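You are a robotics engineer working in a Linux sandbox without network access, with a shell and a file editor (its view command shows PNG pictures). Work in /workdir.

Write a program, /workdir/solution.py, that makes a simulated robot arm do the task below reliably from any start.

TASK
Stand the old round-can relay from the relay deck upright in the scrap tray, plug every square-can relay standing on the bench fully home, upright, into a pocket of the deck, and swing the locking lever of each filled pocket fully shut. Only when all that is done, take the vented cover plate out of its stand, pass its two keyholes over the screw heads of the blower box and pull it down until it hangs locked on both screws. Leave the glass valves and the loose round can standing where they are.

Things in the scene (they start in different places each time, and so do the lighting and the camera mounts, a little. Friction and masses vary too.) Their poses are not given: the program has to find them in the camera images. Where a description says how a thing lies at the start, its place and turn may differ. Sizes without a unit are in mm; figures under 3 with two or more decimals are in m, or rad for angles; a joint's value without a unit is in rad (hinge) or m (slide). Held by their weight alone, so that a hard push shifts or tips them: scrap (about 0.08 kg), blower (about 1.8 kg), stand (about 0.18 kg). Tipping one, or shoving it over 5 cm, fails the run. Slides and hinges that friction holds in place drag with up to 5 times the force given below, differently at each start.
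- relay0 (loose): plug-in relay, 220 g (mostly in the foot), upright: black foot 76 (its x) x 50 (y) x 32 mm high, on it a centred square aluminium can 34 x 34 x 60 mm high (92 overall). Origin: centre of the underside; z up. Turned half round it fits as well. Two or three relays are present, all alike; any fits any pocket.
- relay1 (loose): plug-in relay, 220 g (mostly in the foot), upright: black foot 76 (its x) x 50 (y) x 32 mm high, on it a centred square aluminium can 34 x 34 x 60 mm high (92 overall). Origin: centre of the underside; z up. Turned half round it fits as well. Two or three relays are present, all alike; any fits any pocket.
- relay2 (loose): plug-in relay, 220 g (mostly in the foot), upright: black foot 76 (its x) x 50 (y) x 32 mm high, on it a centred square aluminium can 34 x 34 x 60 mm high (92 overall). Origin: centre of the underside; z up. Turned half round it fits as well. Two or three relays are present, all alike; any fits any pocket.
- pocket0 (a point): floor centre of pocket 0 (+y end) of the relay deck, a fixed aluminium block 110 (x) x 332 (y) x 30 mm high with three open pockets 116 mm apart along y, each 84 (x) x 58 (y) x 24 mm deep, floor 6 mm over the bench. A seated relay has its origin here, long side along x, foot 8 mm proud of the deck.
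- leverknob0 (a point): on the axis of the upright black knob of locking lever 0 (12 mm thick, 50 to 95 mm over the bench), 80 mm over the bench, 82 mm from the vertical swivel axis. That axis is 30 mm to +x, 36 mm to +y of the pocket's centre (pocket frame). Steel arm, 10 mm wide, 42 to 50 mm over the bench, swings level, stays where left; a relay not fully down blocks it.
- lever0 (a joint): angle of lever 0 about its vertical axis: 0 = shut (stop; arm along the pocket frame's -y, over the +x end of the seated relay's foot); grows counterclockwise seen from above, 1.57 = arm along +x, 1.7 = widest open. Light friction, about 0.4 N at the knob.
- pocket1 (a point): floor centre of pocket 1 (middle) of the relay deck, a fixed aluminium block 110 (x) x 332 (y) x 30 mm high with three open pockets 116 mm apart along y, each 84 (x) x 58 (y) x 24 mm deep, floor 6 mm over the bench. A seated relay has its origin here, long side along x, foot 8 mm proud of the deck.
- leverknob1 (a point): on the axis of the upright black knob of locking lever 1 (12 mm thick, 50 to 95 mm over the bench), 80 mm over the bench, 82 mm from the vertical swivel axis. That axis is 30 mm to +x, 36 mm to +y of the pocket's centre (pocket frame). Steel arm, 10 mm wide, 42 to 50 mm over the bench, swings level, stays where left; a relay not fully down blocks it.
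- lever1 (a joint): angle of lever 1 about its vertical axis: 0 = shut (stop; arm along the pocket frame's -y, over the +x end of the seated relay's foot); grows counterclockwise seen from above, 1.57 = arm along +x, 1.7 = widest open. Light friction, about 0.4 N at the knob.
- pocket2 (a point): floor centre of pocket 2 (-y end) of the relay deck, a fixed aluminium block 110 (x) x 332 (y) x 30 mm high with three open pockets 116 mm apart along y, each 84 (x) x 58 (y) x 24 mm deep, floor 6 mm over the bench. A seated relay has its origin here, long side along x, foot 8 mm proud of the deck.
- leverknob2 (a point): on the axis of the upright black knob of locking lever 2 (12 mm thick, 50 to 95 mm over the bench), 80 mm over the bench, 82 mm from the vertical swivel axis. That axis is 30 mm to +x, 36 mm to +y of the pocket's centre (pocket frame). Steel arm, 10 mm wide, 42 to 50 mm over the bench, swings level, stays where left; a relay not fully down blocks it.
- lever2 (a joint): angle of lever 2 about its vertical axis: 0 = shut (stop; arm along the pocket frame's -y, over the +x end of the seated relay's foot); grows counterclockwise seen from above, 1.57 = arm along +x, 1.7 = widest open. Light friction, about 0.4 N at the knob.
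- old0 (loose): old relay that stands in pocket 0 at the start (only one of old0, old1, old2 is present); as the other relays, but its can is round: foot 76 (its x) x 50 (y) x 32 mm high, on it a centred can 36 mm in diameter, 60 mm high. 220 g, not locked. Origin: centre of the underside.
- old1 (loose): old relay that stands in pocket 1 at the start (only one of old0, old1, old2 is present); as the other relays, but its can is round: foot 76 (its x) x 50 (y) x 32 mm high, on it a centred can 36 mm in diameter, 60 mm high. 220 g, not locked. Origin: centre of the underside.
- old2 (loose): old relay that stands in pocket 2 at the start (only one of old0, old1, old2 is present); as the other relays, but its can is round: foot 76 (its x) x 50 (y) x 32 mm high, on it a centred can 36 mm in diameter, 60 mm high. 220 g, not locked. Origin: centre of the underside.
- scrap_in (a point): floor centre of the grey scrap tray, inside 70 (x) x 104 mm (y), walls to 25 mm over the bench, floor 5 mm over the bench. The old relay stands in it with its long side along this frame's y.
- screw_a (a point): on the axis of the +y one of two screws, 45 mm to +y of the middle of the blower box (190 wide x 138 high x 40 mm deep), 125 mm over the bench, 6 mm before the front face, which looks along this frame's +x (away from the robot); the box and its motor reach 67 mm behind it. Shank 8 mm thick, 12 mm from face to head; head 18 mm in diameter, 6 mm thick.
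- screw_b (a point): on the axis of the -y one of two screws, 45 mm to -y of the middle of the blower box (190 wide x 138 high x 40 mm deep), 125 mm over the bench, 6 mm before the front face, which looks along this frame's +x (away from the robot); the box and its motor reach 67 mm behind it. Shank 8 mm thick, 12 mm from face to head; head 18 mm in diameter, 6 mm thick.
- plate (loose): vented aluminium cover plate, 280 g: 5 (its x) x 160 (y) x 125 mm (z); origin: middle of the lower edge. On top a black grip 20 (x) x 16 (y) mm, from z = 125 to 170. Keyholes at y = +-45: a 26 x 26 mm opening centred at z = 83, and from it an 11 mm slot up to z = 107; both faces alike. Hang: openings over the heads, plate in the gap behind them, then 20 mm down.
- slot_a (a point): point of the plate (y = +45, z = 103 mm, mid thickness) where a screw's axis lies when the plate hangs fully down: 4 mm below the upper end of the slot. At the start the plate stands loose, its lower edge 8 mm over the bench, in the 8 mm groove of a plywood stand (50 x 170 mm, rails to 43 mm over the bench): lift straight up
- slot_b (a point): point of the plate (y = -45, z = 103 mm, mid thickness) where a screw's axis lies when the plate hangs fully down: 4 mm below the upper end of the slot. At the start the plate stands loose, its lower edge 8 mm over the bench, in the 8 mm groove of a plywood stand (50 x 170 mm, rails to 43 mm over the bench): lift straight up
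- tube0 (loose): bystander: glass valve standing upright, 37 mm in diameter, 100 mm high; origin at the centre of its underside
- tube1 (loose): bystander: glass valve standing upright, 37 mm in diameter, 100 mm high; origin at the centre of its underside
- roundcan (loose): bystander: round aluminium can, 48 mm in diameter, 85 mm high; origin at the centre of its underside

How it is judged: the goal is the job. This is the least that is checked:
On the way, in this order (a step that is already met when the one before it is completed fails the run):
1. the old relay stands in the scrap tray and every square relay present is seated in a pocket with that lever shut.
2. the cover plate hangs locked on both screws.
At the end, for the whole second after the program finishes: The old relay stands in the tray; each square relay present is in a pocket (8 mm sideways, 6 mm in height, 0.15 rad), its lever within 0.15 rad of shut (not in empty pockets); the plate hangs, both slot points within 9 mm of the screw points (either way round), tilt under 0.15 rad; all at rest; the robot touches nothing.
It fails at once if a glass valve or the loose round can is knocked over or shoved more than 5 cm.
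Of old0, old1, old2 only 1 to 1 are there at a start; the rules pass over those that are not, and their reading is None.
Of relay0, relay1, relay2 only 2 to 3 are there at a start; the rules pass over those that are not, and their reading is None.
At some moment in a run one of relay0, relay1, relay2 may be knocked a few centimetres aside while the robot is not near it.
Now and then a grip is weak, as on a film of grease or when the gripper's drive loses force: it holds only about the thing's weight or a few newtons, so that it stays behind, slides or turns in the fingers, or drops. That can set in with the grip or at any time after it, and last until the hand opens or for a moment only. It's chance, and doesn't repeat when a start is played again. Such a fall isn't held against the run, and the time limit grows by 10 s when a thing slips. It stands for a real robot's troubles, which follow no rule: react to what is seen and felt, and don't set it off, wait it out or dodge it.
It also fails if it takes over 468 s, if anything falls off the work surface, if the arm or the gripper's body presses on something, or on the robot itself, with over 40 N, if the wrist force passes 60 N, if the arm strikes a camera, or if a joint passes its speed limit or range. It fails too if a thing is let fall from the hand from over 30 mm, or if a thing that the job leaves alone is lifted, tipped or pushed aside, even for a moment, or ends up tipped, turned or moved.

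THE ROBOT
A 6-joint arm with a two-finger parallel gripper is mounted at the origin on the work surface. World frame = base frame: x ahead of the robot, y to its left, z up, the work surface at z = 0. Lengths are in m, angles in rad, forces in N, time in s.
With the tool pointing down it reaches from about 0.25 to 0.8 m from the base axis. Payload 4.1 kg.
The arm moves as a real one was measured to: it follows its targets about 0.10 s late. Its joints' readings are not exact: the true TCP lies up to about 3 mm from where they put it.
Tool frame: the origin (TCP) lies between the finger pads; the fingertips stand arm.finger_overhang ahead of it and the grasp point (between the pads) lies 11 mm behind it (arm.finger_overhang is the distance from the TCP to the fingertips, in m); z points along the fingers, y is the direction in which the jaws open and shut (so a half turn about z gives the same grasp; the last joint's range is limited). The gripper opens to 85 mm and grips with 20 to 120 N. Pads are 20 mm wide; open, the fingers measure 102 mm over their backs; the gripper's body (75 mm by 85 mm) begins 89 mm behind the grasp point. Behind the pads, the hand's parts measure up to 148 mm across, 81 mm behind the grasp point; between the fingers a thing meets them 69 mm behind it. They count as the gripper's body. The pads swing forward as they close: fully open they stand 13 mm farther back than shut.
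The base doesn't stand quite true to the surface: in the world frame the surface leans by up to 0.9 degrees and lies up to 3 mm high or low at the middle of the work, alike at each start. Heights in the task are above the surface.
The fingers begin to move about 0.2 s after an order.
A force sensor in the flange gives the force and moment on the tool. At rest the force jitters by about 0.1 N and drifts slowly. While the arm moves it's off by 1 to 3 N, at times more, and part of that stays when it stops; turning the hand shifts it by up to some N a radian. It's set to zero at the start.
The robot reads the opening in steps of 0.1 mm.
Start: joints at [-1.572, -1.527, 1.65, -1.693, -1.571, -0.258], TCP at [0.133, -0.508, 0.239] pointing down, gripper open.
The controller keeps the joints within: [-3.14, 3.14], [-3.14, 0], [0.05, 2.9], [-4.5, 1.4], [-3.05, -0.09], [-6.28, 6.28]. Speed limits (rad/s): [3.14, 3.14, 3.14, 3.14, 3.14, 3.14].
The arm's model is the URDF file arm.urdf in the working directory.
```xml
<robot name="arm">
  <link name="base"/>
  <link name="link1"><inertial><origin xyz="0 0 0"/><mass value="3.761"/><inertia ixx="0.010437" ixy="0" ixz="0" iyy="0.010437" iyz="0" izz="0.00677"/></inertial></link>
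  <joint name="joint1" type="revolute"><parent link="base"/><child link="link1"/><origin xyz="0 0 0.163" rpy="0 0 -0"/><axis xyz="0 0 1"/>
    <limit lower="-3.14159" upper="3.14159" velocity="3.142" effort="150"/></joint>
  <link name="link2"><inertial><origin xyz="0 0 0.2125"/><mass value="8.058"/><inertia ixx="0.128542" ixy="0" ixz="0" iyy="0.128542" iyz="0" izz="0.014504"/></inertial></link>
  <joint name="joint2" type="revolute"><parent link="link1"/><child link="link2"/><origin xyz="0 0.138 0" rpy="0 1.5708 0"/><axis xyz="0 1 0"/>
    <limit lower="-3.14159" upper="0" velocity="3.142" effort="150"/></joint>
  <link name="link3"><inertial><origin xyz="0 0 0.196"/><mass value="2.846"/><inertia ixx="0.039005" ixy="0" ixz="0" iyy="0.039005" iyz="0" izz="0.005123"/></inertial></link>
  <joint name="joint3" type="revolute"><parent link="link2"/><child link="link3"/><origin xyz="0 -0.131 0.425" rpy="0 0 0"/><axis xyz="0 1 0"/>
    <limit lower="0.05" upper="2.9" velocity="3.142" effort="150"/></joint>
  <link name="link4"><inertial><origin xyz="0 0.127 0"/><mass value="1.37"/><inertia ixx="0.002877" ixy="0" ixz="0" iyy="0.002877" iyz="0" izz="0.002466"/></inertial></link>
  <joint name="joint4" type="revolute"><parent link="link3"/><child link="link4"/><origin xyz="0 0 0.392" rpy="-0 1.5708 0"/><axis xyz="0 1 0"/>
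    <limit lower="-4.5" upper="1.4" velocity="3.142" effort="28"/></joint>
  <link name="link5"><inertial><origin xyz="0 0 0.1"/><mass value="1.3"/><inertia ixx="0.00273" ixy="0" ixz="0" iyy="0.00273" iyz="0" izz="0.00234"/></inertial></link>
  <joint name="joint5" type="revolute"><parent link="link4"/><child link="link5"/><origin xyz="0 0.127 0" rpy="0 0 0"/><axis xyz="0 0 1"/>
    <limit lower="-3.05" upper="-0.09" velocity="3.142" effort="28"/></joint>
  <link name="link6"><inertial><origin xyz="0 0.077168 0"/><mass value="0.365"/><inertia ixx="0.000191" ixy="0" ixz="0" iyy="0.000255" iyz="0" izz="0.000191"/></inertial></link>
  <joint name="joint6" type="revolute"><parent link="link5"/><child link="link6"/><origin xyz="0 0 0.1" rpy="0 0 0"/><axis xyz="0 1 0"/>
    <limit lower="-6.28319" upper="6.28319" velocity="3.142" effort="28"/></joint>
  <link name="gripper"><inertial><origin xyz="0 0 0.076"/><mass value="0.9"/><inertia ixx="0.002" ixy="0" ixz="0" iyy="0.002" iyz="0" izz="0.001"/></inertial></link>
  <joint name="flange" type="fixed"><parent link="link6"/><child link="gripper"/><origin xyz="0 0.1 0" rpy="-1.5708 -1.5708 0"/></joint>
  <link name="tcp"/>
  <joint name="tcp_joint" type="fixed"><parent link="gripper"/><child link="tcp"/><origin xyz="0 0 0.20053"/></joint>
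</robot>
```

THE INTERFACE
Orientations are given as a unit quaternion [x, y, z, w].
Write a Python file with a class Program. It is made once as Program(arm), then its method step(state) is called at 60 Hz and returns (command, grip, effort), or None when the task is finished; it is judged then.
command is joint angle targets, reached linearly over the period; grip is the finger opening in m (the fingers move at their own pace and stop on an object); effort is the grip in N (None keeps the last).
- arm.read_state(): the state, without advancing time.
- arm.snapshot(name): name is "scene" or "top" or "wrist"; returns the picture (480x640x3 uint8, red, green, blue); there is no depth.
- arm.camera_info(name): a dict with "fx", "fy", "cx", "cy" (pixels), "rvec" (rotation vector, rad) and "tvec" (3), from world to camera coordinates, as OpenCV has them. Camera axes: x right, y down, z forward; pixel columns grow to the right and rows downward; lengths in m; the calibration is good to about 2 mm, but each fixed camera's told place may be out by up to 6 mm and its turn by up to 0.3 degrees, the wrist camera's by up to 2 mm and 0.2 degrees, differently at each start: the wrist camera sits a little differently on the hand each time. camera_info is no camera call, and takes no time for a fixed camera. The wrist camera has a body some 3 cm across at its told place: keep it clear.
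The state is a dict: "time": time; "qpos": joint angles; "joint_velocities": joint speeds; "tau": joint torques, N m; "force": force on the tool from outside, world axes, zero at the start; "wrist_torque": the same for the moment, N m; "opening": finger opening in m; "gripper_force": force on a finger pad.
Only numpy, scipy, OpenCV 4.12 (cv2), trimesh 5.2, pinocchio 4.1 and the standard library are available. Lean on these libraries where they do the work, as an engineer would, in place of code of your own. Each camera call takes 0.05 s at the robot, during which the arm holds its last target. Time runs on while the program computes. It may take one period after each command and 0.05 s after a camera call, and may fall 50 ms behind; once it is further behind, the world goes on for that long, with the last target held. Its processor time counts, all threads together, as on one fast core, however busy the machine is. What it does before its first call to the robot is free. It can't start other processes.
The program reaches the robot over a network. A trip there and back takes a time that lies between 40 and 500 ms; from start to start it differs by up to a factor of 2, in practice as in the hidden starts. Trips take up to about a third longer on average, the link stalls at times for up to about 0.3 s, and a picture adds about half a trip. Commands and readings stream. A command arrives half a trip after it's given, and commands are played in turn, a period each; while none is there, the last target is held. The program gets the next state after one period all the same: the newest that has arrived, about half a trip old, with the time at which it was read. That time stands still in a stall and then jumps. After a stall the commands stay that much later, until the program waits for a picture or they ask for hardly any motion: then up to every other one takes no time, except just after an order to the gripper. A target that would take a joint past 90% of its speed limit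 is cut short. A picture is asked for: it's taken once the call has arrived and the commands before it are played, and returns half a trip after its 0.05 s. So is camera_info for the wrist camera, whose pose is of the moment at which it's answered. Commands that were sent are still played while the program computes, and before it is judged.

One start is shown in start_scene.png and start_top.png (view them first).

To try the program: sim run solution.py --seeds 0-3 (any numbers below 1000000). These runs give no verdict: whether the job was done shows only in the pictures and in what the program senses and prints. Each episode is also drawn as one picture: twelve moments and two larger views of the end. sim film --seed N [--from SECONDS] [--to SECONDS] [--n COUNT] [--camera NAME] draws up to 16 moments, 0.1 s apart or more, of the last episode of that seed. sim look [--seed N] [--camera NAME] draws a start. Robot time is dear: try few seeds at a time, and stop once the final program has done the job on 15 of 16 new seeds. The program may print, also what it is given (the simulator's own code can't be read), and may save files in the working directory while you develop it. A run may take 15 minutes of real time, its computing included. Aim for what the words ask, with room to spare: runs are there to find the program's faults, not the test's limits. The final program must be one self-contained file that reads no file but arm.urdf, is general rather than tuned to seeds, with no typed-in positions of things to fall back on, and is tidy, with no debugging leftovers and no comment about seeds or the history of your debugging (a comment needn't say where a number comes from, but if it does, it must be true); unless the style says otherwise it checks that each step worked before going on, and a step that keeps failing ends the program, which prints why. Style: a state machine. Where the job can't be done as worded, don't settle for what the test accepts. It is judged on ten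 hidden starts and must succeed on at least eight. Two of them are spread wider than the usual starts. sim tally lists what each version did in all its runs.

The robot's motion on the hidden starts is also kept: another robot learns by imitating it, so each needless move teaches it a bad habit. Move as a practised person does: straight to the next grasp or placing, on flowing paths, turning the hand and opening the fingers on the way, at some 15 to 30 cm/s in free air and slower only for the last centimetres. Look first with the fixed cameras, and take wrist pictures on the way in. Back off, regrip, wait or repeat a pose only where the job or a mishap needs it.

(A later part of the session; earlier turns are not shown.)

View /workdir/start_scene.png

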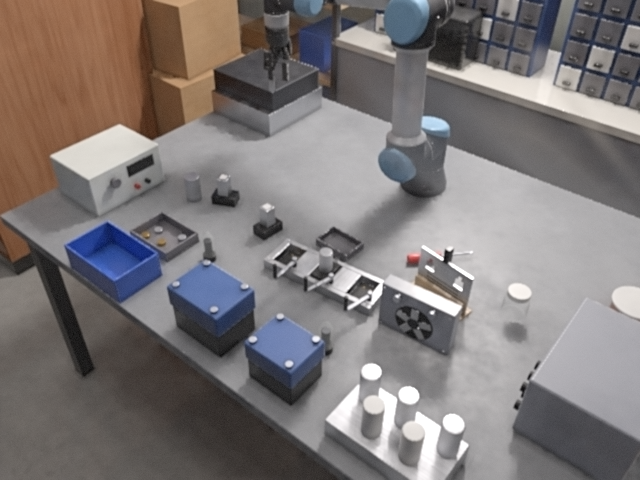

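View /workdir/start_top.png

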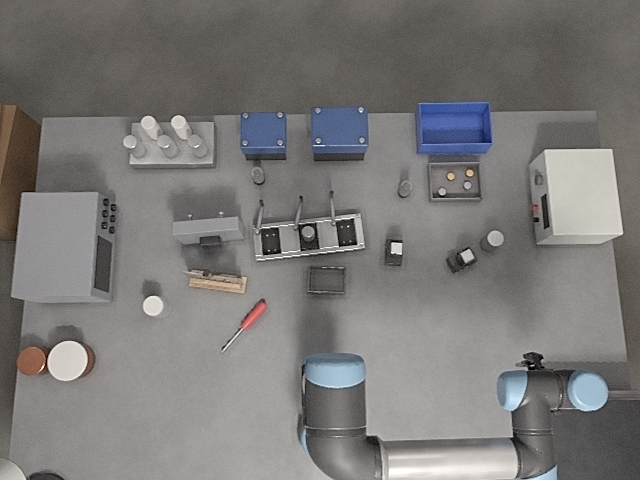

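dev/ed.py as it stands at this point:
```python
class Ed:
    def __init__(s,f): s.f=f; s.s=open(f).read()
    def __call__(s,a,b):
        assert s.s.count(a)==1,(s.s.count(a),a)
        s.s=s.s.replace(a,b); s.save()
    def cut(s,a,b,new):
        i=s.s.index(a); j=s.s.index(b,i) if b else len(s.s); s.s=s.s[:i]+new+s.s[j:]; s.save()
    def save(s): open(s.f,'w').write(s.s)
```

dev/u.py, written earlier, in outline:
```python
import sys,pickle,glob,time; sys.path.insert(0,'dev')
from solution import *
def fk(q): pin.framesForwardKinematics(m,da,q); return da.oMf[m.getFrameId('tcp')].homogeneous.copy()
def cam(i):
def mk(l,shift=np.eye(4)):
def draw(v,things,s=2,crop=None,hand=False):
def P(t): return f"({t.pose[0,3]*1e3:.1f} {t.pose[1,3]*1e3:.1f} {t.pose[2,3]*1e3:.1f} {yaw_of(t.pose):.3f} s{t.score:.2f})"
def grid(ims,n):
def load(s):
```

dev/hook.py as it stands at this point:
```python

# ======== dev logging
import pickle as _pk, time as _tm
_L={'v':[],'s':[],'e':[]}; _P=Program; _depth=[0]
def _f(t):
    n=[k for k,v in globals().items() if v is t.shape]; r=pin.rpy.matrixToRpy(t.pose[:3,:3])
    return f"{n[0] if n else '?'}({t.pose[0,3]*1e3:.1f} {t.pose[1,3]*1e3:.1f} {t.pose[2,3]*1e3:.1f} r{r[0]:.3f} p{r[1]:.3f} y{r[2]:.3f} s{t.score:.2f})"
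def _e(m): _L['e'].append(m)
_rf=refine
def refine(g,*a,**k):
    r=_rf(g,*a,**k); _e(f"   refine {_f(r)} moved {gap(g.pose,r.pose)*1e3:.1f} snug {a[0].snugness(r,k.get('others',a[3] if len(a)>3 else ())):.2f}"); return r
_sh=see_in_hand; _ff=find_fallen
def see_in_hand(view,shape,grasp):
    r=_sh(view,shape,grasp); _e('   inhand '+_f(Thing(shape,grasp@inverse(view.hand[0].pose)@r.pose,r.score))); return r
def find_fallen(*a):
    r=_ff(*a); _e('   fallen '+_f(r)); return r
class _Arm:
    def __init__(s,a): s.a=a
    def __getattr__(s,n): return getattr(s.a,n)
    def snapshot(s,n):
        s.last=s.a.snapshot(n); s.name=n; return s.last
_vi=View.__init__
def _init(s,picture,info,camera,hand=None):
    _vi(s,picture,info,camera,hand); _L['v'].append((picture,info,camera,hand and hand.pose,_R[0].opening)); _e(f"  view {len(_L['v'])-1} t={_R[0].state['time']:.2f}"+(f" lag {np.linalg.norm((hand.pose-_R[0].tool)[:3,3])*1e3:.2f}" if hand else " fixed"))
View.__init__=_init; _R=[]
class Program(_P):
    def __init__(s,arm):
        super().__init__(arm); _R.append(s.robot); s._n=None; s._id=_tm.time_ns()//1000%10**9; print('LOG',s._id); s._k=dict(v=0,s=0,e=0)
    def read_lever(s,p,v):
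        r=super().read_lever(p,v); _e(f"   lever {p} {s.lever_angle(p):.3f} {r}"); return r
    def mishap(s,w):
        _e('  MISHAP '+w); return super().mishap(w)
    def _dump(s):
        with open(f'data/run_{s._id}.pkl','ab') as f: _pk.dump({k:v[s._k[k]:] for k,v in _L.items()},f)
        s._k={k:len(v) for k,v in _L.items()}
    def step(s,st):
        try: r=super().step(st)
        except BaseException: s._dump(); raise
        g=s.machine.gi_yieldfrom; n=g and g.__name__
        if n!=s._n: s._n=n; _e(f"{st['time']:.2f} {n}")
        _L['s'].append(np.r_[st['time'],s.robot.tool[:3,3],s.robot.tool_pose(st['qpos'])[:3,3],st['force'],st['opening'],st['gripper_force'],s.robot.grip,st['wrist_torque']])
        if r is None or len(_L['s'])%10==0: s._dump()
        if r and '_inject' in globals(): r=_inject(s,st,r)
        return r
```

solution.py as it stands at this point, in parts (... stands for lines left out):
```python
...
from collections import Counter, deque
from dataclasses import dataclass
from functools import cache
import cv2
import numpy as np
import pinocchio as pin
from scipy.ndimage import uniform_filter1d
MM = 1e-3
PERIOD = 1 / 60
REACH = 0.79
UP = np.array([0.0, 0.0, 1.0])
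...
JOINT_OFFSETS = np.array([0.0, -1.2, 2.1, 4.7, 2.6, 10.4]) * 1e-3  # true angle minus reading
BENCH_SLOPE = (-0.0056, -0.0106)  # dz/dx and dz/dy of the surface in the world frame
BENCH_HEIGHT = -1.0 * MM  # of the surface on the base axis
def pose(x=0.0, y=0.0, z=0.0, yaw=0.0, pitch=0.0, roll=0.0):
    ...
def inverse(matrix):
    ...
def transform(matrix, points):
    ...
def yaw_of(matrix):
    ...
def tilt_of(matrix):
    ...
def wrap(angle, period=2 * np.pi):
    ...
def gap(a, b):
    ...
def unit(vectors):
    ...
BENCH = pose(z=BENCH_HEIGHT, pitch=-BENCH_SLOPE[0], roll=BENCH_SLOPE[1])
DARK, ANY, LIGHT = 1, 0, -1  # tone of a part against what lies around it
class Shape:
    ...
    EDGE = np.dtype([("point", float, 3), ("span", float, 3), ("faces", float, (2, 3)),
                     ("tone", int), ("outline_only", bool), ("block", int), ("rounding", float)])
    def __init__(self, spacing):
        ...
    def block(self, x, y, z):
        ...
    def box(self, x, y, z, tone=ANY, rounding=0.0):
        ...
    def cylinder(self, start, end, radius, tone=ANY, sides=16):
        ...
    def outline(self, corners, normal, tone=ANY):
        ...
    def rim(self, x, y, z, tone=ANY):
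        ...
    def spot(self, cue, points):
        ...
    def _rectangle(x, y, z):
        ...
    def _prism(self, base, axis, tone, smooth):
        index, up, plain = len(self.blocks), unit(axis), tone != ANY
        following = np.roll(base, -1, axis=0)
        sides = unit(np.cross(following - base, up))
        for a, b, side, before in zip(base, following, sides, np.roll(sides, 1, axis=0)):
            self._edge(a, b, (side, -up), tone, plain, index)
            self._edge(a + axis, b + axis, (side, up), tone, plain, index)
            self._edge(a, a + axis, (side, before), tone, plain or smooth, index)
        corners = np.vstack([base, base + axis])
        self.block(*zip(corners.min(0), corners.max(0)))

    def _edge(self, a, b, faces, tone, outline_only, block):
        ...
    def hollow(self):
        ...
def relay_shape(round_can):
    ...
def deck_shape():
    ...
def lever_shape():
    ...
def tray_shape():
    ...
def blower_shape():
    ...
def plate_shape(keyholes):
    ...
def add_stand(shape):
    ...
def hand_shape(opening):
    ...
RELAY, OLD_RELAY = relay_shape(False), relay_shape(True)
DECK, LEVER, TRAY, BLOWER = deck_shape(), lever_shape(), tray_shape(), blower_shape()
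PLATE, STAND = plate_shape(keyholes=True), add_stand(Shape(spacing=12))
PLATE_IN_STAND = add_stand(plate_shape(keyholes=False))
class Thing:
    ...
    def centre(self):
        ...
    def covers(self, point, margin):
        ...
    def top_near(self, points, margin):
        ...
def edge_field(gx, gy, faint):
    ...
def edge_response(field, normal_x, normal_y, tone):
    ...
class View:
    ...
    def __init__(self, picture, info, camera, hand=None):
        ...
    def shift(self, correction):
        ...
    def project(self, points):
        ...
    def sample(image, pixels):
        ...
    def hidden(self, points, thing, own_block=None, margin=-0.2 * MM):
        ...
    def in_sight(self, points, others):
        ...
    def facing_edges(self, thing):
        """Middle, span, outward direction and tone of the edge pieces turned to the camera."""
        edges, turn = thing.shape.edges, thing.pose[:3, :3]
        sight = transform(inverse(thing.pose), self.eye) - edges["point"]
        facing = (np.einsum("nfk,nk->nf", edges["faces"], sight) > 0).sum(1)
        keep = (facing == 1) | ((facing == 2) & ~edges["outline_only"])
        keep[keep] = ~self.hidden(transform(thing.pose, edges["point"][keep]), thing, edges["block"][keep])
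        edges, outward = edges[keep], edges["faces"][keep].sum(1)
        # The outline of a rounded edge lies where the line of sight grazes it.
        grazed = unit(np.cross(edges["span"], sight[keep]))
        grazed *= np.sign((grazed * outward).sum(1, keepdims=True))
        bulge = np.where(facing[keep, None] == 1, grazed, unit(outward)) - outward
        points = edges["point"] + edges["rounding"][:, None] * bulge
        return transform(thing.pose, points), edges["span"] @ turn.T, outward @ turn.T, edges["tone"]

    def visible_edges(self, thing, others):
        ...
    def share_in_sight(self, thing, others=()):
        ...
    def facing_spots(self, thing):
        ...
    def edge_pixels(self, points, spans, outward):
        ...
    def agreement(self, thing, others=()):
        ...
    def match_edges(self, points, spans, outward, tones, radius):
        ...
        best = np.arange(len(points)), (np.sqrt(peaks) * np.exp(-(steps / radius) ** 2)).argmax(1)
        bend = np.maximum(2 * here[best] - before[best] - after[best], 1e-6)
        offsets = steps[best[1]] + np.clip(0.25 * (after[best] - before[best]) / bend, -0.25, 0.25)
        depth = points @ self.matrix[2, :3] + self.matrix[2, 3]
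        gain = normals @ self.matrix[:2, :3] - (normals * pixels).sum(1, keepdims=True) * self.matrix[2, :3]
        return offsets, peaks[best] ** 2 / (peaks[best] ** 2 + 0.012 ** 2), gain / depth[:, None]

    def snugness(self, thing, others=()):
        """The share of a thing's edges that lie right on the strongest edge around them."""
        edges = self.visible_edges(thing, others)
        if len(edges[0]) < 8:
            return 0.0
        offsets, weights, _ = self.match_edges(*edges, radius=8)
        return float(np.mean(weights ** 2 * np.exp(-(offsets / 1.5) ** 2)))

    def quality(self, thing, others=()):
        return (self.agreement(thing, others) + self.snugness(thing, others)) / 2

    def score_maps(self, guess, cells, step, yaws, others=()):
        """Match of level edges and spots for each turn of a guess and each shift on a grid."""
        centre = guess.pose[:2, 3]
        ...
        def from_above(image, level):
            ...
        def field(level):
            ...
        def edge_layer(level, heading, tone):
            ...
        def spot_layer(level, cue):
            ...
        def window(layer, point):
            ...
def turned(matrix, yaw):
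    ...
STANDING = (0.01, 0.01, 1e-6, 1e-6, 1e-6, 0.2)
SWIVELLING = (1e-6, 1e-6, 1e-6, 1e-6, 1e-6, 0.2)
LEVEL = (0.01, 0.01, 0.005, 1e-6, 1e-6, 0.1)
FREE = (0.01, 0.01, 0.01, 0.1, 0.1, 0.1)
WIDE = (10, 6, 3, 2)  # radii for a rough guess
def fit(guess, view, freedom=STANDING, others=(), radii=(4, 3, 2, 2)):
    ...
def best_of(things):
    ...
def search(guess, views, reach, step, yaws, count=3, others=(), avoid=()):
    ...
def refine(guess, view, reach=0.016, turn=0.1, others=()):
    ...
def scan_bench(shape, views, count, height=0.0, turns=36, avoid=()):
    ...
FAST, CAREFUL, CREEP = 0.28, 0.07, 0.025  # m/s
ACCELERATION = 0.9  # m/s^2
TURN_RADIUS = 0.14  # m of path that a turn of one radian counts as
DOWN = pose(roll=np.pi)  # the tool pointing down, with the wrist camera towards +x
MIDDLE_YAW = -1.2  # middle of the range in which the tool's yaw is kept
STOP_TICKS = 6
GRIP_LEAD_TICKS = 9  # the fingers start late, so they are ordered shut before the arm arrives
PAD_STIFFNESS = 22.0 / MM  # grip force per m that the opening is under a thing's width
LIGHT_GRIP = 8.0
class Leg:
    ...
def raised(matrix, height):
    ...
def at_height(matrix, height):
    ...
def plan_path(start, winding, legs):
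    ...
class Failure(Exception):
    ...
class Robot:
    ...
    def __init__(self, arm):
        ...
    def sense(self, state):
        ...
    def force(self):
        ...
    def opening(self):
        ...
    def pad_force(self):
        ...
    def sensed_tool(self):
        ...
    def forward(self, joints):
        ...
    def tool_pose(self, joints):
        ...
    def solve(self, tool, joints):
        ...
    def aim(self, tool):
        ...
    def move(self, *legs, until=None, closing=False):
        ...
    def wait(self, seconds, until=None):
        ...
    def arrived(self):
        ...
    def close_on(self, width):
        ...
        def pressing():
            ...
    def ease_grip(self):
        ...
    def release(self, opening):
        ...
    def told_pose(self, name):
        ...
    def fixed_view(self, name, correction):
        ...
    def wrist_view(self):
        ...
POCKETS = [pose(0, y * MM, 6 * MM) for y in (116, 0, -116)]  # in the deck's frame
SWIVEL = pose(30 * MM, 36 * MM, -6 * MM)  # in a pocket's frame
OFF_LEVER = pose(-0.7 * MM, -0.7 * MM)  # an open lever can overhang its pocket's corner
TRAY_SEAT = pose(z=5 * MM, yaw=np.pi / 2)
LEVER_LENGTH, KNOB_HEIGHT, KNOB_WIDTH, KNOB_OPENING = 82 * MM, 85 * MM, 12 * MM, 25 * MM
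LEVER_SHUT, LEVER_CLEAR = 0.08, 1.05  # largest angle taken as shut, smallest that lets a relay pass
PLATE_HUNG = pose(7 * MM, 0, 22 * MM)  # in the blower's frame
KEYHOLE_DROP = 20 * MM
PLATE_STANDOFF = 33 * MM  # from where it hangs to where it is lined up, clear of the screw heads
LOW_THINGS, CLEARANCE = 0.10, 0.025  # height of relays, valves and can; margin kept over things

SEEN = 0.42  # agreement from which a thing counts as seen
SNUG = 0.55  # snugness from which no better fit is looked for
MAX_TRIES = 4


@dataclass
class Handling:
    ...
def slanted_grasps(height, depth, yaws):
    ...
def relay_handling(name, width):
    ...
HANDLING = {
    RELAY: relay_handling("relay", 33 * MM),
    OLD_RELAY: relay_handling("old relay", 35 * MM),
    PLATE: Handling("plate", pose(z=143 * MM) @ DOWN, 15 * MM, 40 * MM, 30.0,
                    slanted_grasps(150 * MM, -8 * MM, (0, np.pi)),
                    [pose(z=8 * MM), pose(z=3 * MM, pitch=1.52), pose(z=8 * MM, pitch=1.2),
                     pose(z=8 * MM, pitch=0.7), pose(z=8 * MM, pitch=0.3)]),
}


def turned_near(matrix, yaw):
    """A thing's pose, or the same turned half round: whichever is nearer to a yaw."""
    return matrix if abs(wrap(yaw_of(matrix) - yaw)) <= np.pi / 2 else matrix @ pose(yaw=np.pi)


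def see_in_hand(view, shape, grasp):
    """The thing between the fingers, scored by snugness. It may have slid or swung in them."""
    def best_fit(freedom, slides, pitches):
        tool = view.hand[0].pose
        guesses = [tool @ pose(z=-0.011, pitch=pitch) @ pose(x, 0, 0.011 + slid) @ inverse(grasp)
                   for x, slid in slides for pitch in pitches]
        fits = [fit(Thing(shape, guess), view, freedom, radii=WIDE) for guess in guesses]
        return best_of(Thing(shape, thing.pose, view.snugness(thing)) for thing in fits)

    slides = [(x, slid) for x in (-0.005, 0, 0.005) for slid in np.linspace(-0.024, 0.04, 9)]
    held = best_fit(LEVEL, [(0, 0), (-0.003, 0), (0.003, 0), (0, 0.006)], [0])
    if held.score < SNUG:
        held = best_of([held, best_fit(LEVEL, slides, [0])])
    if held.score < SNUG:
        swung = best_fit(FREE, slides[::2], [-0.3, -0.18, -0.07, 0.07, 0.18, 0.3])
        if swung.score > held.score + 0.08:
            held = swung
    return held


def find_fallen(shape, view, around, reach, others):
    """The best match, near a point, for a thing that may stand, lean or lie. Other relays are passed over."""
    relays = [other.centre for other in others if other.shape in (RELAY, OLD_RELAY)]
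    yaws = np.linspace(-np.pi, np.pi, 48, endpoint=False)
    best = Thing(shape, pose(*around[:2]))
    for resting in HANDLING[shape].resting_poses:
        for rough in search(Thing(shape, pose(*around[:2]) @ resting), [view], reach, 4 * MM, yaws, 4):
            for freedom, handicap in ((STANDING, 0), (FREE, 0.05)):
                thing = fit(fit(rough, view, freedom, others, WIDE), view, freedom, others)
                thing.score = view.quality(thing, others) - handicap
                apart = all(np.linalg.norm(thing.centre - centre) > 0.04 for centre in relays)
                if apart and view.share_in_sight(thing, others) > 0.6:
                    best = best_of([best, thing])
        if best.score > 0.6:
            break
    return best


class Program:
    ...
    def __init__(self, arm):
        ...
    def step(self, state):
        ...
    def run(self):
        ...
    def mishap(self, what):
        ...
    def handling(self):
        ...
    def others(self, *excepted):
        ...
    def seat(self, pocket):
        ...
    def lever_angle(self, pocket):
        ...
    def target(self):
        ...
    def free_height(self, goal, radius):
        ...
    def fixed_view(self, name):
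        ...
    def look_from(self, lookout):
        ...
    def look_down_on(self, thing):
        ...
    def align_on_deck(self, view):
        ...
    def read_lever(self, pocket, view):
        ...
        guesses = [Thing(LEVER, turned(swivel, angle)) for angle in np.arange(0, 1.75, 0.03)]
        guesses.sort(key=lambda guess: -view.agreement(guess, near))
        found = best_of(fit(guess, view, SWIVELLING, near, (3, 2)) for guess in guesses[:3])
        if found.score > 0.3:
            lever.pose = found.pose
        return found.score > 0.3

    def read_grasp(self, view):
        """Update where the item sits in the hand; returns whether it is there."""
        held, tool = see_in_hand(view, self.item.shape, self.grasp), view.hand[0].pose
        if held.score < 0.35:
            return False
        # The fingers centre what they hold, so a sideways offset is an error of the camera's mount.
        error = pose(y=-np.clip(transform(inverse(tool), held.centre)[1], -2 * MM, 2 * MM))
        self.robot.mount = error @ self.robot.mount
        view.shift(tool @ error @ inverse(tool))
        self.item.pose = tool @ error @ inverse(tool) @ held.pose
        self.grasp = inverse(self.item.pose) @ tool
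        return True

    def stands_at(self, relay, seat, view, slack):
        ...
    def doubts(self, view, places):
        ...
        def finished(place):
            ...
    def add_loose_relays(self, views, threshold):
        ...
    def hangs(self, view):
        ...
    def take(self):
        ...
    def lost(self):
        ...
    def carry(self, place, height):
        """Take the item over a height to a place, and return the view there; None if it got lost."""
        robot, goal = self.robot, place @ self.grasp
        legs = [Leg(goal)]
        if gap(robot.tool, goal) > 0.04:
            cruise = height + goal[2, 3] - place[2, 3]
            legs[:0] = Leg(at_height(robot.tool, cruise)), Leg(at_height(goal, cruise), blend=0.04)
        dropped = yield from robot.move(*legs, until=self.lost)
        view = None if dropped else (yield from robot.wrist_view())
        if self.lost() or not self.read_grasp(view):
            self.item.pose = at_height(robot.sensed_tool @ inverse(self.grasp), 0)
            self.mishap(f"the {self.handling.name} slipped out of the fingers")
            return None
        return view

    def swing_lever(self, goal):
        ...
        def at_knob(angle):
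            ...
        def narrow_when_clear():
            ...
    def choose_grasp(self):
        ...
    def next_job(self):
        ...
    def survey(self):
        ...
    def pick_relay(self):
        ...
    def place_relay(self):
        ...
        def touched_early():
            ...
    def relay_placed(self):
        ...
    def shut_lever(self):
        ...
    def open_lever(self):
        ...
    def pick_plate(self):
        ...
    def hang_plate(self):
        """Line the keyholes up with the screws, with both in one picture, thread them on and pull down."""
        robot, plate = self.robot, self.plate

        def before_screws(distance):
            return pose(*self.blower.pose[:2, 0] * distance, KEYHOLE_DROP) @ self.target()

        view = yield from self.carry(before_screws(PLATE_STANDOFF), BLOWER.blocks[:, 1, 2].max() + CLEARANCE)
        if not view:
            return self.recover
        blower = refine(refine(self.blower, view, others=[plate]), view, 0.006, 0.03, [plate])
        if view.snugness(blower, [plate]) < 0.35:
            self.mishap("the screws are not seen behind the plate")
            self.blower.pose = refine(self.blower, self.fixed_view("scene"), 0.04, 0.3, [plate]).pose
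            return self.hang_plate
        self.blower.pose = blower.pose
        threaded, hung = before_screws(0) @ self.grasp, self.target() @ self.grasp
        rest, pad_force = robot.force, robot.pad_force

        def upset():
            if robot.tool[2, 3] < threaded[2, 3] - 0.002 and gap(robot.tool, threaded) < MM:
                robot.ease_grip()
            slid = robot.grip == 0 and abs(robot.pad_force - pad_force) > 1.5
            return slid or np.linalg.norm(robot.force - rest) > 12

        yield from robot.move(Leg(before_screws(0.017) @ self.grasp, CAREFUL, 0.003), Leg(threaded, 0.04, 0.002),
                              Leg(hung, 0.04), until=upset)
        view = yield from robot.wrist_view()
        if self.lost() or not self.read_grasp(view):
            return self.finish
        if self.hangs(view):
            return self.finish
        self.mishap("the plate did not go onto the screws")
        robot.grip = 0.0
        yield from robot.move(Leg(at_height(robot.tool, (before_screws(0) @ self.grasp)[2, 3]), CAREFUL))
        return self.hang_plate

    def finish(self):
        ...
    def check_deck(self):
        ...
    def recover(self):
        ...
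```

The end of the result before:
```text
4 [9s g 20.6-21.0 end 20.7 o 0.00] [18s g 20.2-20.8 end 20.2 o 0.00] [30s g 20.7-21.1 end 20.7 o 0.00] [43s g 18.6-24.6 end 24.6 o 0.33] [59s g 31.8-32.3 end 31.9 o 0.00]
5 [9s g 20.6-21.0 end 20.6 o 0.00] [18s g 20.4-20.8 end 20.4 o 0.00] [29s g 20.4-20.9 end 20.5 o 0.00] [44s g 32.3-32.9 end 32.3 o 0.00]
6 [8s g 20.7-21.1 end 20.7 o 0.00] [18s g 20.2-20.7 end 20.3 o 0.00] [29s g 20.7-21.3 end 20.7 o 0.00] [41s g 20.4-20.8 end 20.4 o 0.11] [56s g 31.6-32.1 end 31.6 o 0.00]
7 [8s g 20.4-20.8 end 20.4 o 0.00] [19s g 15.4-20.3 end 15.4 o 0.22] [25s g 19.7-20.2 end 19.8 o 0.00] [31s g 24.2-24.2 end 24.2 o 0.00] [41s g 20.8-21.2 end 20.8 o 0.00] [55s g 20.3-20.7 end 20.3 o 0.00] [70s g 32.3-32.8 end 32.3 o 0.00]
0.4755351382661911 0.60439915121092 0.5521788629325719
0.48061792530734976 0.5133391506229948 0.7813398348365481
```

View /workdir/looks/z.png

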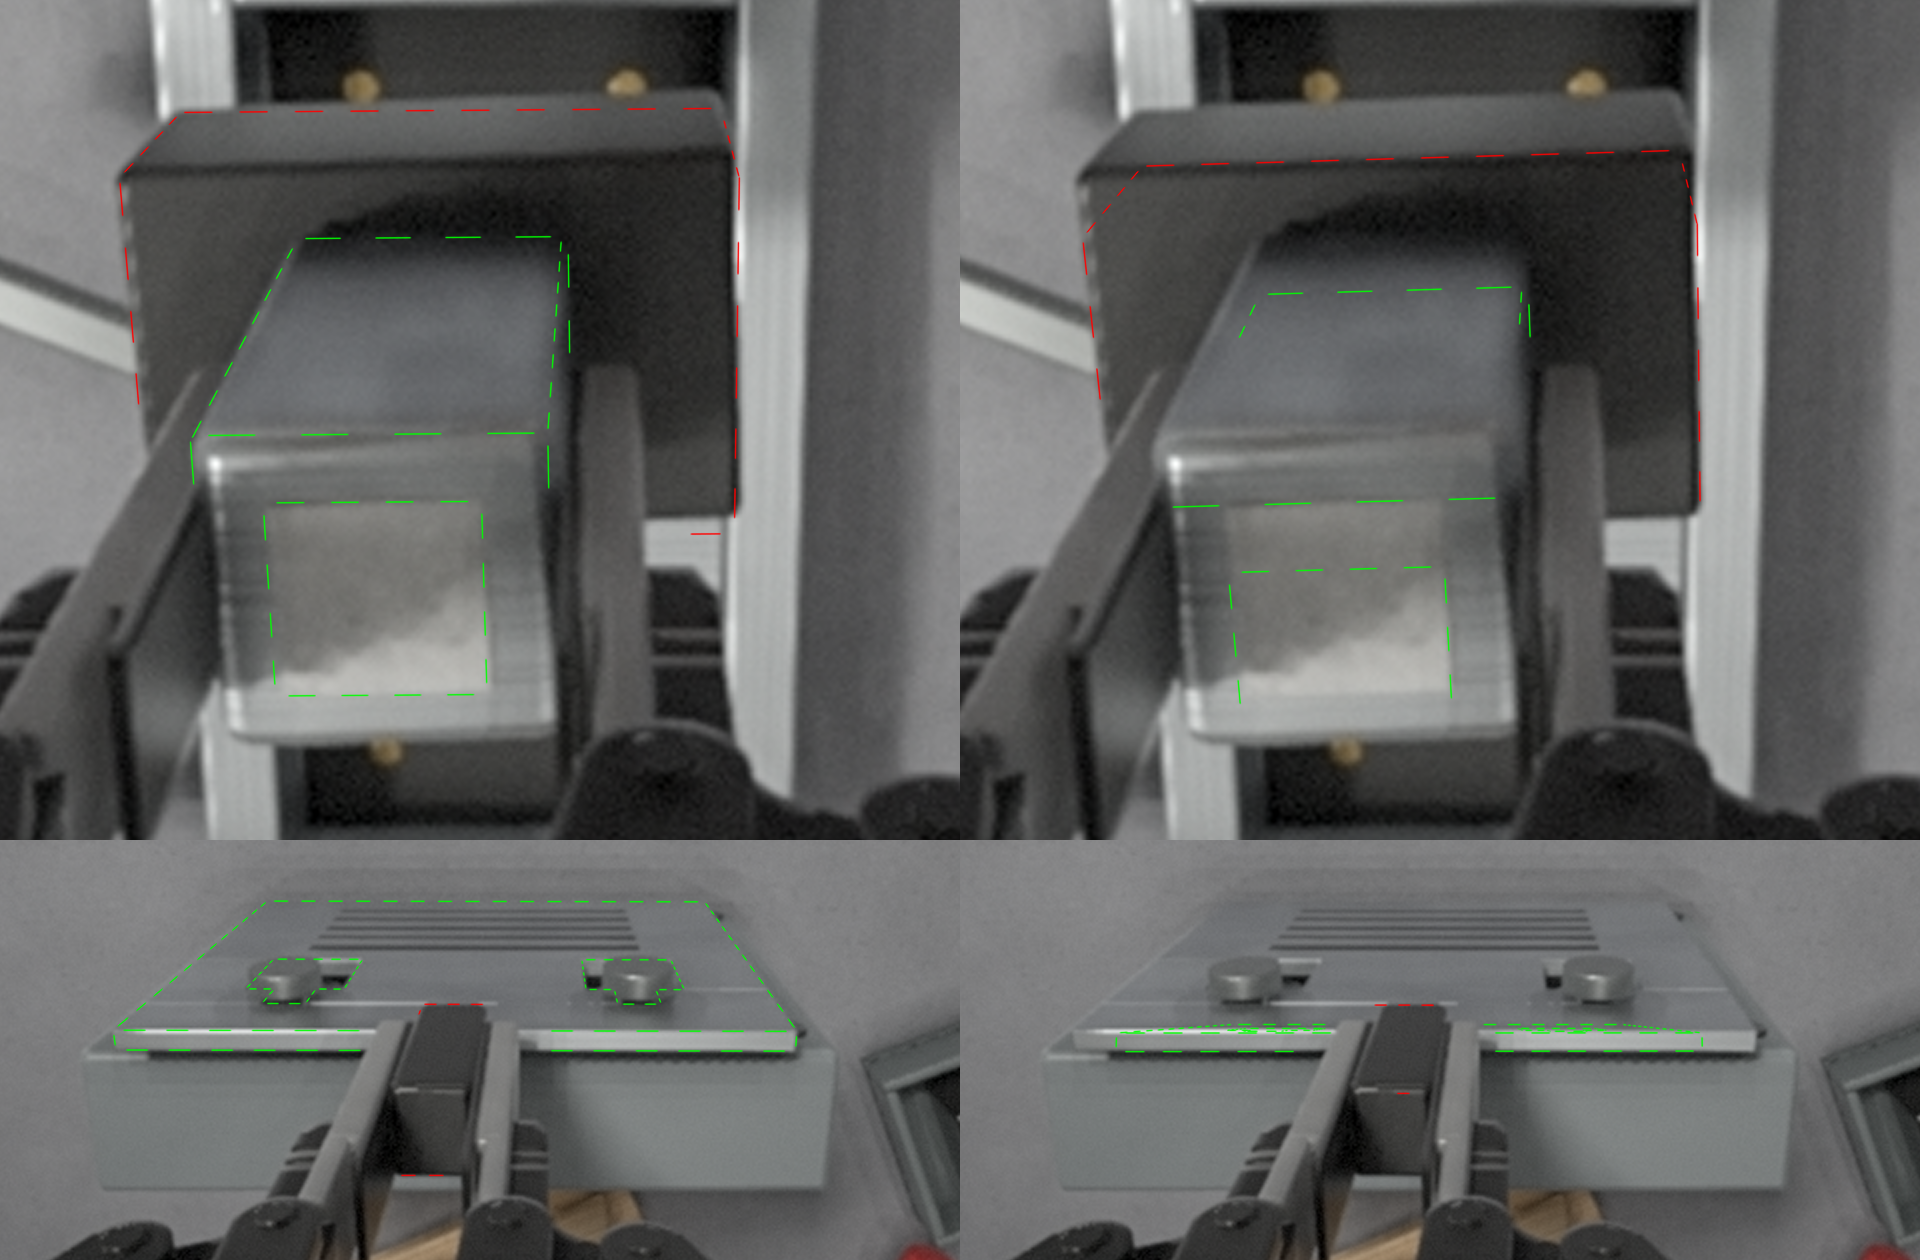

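```bash
cd /workdir; python3 - <<'E'
import sys; sys.path.insert(0,'dev')
from ed import Ed
R=Ed('solution.py')
R("index, up, plain = len(self.blocks), unit(axis), tone != ANY","index, up = len(self.blocks), unit(axis)")
R("(side, -up), tone, plain, index","(side, -up), tone, False, index");R("(side, up), tone, plain, index","(side, up), tone, False, index");R("tone, plain or smooth, index","tone, smooth, index")
R("""        keep = (facing == 1) | ((facing == 2) & ~edges["outline_only"])
""","""        crease_shows = ~edges["outline_only"] & ((edges["tone"] == ANY) | bool(self.hand))
        keep = (facing == 1) | ((facing == 2) & crease_shows)
""")
R("""        return transform(thing.pose, points), edges["span"] @ turn.T, outward @ turn.T, edges["tone"]""","""        tones = np.where(facing[keep] == 1, edges["tone"], ANY)
        return transform(thing.pose, points), edges["span"] @ turn.T, outward @ turn.T, tones""")
R.cut("    def snugness(","    def quality(",'''    def matched_length(self, thing, others=()):
        """Pixels of a thing's edges that lie right on the strongest edge around them, and pixels in all."""
        edges = self.visible_edges(thing, others)
        if len(edges[0]) < 8:
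            return 0.0, 1.0
        offsets, weights, _ = self.match_edges(*edges, radius=8)
        pixels, along, normals = self.edge_pixels(*edges[:3])
        lengths, apart = np.linalg.norm(along, axis=1), pixels[None] - pixels[:, None]
        overlaid = ((np.abs(np.einsum("ijk,ik->ij", apart, normals)) < 2.5)
                    & (np.linalg.norm(apart, axis=2) <= 0.55 * lengths[:, None]))
        lengths /= overlaid.sum(1)
        return lengths @ (weights ** 2 * np.exp(-(offsets / 1.5) ** 2)), lengths.sum()

    def snugness(self, thing, others=()):
        return np.divide(*self.matched_length(thing, others))

''')
R.cut("def see_in_hand(","def find_fallen",'''def see_in_hand(view, shape, grasp, disturbed):
    """The thing between the fingers, scored by snugness. It may have slid or swung in them.

    It takes a clearly better fit to believe that, unless the pads have been `disturbed`.
    """
    tool = view.hand[0].pose
    expected = view.matched_length(Thing(shape, tool @ inverse(grasp)))[1]

    def best_fit(freedom, moves):
        fits = [fit(Thing(shape, tool @ GRASP_POINT @ move @ inverse(grasp @ GRASP_POINT)), view, freedom, radii=WIDE)
                for move in moves]
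        for thing in fits:
            matched, total = view.matched_length(thing)
            sideways = (inverse(tool) @ thing.pose @ grasp @ GRASP_POINT)[:2, 3]
            thing.score = matched / max(total, expected) - (np.linalg.norm(sideways) / 0.035) ** 2
        return best_of(fits)

    held = best_fit(LEVEL, [pose(x, yaw=yaw) for x in (-0.002, 0.002) for yaw in (-0.04, 0, 0.04)] + [pose(z=0.005)])
    slid = [pose(x, 0, z, yaw) for x, yaw in ((-0.004, 0), (0.004, 0), (0, 0), (0, -0.12), (0, 0.12))
            for z in np.linspace(-0.024, 0.032, 8)]
    swung = [pose(pitch=pitch) @ pose(z=z) for pitch in np.linspace(-0.42, 0.42, 12)
             for z in np.linspace(-0.02, 0.028, 7)]
    for freedom, moves in ((LEVEL, slid), (FREE, swung)):
        if held.score < (SNUG if disturbed else SEEN):
            other = best_fit(freedom, moves)
            if other.score > held.score + (0.05 if disturbed else 0.12):
                held = other
    return held


''')
R("SEEN = 0.42","GRASP_POINT = pose(z=-11 * MM)  # in the tool frame\n\nSEEN = 0.42");R("kept over things\n\n","kept over things\n")
R("held, tool = see_in_hand(view, self.item.shape, self.grasp), view.hand[0].pose\n        if held.score < 0.35:","held, tool = see_in_hand(view, self.item.shape, self.grasp, disturbed), view.hand[0].pose\n        if held.score < 0.33:")
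R("def read_grasp(self, view):","def read_grasp(self, view, disturbed=True):")
R("""        dropped = yield from robot.move(*legs, until=self.lost)
        view = None if dropped else (yield from robot.wrist_view())
        if self.lost() or not self.read_grasp(view):""","""        pad_force, opening = robot.pad_force, robot.opening
        dropped = yield from robot.move(*legs, until=self.lost)
        view = None if dropped else (yield from robot.wrist_view())
        disturbed = abs(robot.pad_force - pad_force) > 0.9 or abs(robot.opening - opening) > 0.15 * MM
        if self.lost() or not self.read_grasp(view, disturbed):""")
R.cut("        blower = refine(refine(self.blower, view, others=[plate])","        threaded, hung =","""        for reach, turn in ((0.016, 0.1), (0.04, 0.3)):
            blower = refine(refine(self.blower, view, reach, turn, [plate]), view, 0.006, 0.03, [plate])
            if view.snugness(blower, [plate]) > 0.38:
                self.blower.pose = blower.pose
                break
""")
R("""            break
    return best
""","""            break
    if tilt_of(best.pose) < 0.07:
        x, y, z = best.pose[:3, 3]
        best.pose = pose(x, y, z if z > 0.004 else 0, yaw_of(best.pose))
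    return best
""")
H=Ed('dev/hook.py')
H("def see_in_hand(view,shape,grasp):\n    r=_sh(view,shape,grasp); _e('   inhand '+","def see_in_hand(view,shape,grasp,d):\n    r=_sh(view,shape,grasp,d); _e(f'   inhand {int(d)} '+")
E
cat > dev/t6.py <<'E'
from u import *
import re
rng=np.random.default_rng(0)
for s in sys.argv[1:]:
    L=load(s)
    for a,b in zip(L['e'],L['e'][1:]):
        if 'inhand' not in b: continue
        k=int(a.split()[1]); n=re.search(r'([A-Z_]+)\(',b)[1]; sh=globals()[n]; v=vw(L,k); G=HANDLING[sh].grasp; T=v.hand[0].pose
        if k>18 or (n=='PLATE' and s in('A0','A1','A2','A3')): continue
        r=see_in_hand(v,sh,G,True); e=G@inverse(T)@r.pose; g=inverse(r.pose)@T; out=[]
        for i in range(4):
            mv=pose(pitch=rng.uniform(-.35,.35)*(i>1))@pose(rng.uniform(-.003,.003),0,rng.uniform(0,.025))
            g2=g@GRASP_POINT@mv@inverse(GRASP_POINT); t=time.process_time(); r2=see_in_hand(v,sh,g2,True); t=time.process_time()-t
            p=[0,0,.083*(sh is PLATE)]; d=(transform(r2.pose,p)-transform(r.pose,p))*1e3; out.append(f"{np.hypot(*d[:2]):.1f}/{d[2]:.1f}")
        print(s,k,n,e[:3,3]*1e3,f"tilt {tilt_of(e):.2f} yaw {yaw_of(e):.3f} s{r.score:.2f} |",*out,f"{t:.2f}s")
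E
export OMP_NUM_THREADS=1; for p in "A0 A4" "A1 A5" "A2 A6" "A3 A7"; do python3 dev/t6.py $p > "/tmp/b$p" & done; wait; cat /tmp/bA*
```

```text
A0 3 OLD_RELAY [ 0.62 -0.21 -0.39] tilt 0.00 yaw 0.011 s0.68 | 0.0/-0.0 0.1/-0.3 0.4/0.6 0.6/-0.2 0.70s
A0 5 RELAY [-0.13 -1.81 -1.06] tilt 0.03 yaw -0.006 s0.61 | 0.2/0.4 0.0/-0.0 12.9/-0.5 0.1/-0.1 0.79s
A0 7 RELAY [ 0.22 -1.26 -1.45] tilt 0.03 yaw 0.005 s0.62 | 0.1/0.3 0.0/0.1 0.0/0.0 0.0/0.1 0.75s
A4 3 OLD_RELAY [ 0.8  -0.1  -3.81] tilt 0.02 yaw 0.004 s0.66 | 0.1/0.4 0.1/0.4 0.1/0.5 0.2/-0.9 0.70s
A4 5 RELAY [-0.06 -1.96 -2.94] tilt 0.04 yaw 0.002 s0.64 | 0.2/0.0 0.1/-0.1 0.1/0.0 0.1/-0.0 0.69s
A4 7 RELAY [-0.1  -0.88 -3.24] tilt 0.02 yaw 0.007 s0.55 | 0.0/0.4 0.2/0.7 0.3/0.2 22.4/39.9 0.72s
A4 9 RELAY [ 0.08 -1.1  -8.36] tilt 0.02 yaw -0.000 s0.56 | 0.2/-0.3 0.2/-0.2 9.5/1.9 0.2/-0.3 0.26s
A4 12 PLATE [ 0.02 -0.22 -1.55] tilt 0.00 yaw -0.001 s0.70 | 0.0/0.0 0.1/0.2 0.0/-0.1 0.0/-0.1 0.94s
A4 13 PLATE [ 0.36  0.02 -0.45] tilt 0.00 yaw -0.001 s0.81 | 0.0/0.1 0.0/0.1 0.1/-0.2 0.2/3.1 0.36s
A1 5 OLD_RELAY [ 2.35  0.59 -1.02] tilt 0.00 yaw -0.002 s0.60 | 0.0/0.0 0.1/0.8 0.4/0.1 0.4/0.4 0.70s
A1 7 RELAY [ 0.05 -0.36 -1.79] tilt 0.00 yaw -0.004 s0.63 | 0.1/0.2 0.0/0.1 0.2/-0.3 0.3/-0.3 0.76s
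A1 9 RELAY [-0.08 -0.1  -0.07] tilt 0.00 yaw 0.015 s0.55 | 0.0/-0.1 0.0/0.0 0.9/-0.5 0.6/-0.2 0.73s
A1 11 RELAY [-0.22  0.11  0.25] tilt 0.00 yaw 0.008 s0.66 | 0.0/-0.0 0.1/0.2 0.2/-0.3 0.2/-0.2 0.69s
A5 3 OLD_RELAY [ 0.7   0.15 -2.72] tilt 0.00 yaw 0.017 s0.70 | 0.1/-0.0 0.1/-0.1 0.4/0.4 11.6/-10.5 0.26s
A5 5 RELAY [-0.24  0.28 -2.25] tilt 0.00 yaw 0.002 s0.60 | 0.0/-0.0 0.2/0.3 0.1/-0.2 15.6/0.9 0.72s
A5 7 RELAY [ 0.01  0.63 -2.  ] tilt 0.00 yaw -0.014 s0.57 | 0.0/0.0 0.0/-0.0 0.2/0.2 0.1/0.1 0.26s
A5 10 PLATE [ 0.06 -0.31 -1.39] tilt 0.00 yaw -0.002 s0.80 | 0.0/-0.0 0.1/0.1 0.0/0.0 0.0/-0.0 0.96s
A5 11 PLATE [0.66 0.1  0.2 ] tilt 0.00 yaw -0.004 s0.85 | 0.0/-0.0 0.0/0.1 0.1/-0.1 0.3/3.2 0.38s
A2 3 OLD_RELAY [ 0.51 -0.04 -2.49] tilt 0.00 yaw 0.000 s0.60 | 0.1/0.1 0.0/-0.1 0.2/0.1 0.3/0.1 0.69s
A2 11 RELAY [-0.18  0.62 -1.1 ] tilt 0.00 yaw 0.006 s0.55 | 0.9/-1.0 0.3/-1.9 1.4/-1.4 1.5/-1.8 0.79s
A2 13 RELAY [-0.01  0.38 -1.66] tilt 0.00 yaw -0.007 s0.64 | 0.0/0.1 0.1/0.3 0.3/-0.3 0.2/-0.4 0.73s
A6 3 OLD_RELAY [ 0.77  0.25 -2.51] tilt 0.00 yaw 0.008 s0.55 | 0.1/-0.5 0.9/2.0 0.5/1.9 0.9/2.1 0.67s
A6 5 RELAY [-0.36 -1.49 -0.79] tilt 0.03 yaw 0.004 s0.61 | 0.2/-0.0 0.1/0.0 0.0/0.0 0.0/-0.1 0.70s
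A6 7 RELAY [-0.02 -1.13 -0.31] tilt 0.01 yaw -0.001 s0.59 | 0.0/0.0 0.1/0.4 0.0/-0.1 12.9/0.2 0.72s
A6 9 RELAY [  0.09 -13.96   0.8 ] tilt 0.15 yaw -0.006 s0.56 | 0.0/0.2 0.0/0.1 12.6/-1.0 0.1/0.2 0.27s
A6 12 PLATE [ 0.57 -0.22  0.93] tilt 0.00 yaw -0.003 s0.74 | 0.0/-0.0 0.0/0.1 0.0/-0.0 0.0/-0.1 0.95s
A6 13 PLATE [ 0.81 -0.05  2.01] tilt 0.00 yaw -0.002 s0.76 | 0.1/0.2 0.1/0.3 0.2/0.8 0.2/3.2 0.37s
A3 3 OLD_RELAY [ 0.9  -0.14 -1.52] tilt 0.00 yaw 0.006 s0.64 | 0.1/-0.1 0.1/0.0 0.6/1.2 0.5/1.0 0.68s
A3 5 RELAY [-0.21 -1.08 -1.5 ] tilt 0.03 yaw 0.008 s0.62 | 0.1/0.2 0.0/-0.1 0.1/-0.3 0.0/-0.3 0.74s
A3 7 RELAY [-0.06  0.03 -0.37] tilt 0.00 yaw 0.005 s0.54 | 0.0/0.0 0.1/-0.2 0.8/0.4 0.7/-0.7 0.72s
A7 3 OLD_RELAY [ 1.48 -0.22 -2.  ] tilt 0.00 yaw 0.005 s0.63 | 0.1/0.2 0.1/0.1 0.1/0.4 0.0/0.5 0.69s
A7 7 RELAY [-0.46 -2.26  0.05] tilt 0.04 yaw 0.018 s0.53 | 0.2/-0.5 0.2/-0.4 0.3/-2.8 0.4/-0.1 0.76s
A7 8 RELAY [-1.58  2.21 28.7 ] tilt 0.00 yaw 0.024 s0.44 | 0.2/0.4 11.3/18.0 12.0/11.4 9.8/-4.7 0.64s
A7 9 RELAY [ 2.18 14.79 24.04] tilt 0.28 yaw -0.027 s0.40 | 17.4/-12.3 0.6/0.6 5.3/56.7 17.3/-12.4 0.65s
A7 10 RELAY [ 0.25 -4.2  19.96] tilt 0.08 yaw -0.009 s0.55 | 1.3/-1.6 1.2/1.7 1.3/-1.7 8.4/10.0 0.62s
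A7 12 RELAY [-0.19 -0.74 -0.88] tilt 0.00 yaw -0.001 s0.57 | 0.0/-0.1 0.0/0.1 0.3/-0.3 0.7/0.1 0.70s
A7 14 RELAY [-0.04 -0.01 -1.77] tilt 0.00 yaw 0.001 s0.52 | 0.0/-0.1 0.0/-0.2 8.4/2.2 21.6/33.6 0.78s
A7 17 PLATE [ 0.11 -0.57 -0.94] tilt 0.00 yaw -0.003 s0.67 | 0.0/-0.0 0.0/-0.0 0.0/0.0 0.1/0.1 1.14s
A7 18 PLATE [ 0.11 -0.03 -0.32] tilt 0.00 yaw -0.002 s0.59 | 0.0/0.0 0.1/-0.2 7.7/-3.1 0.8/-1.5 1.11s
```

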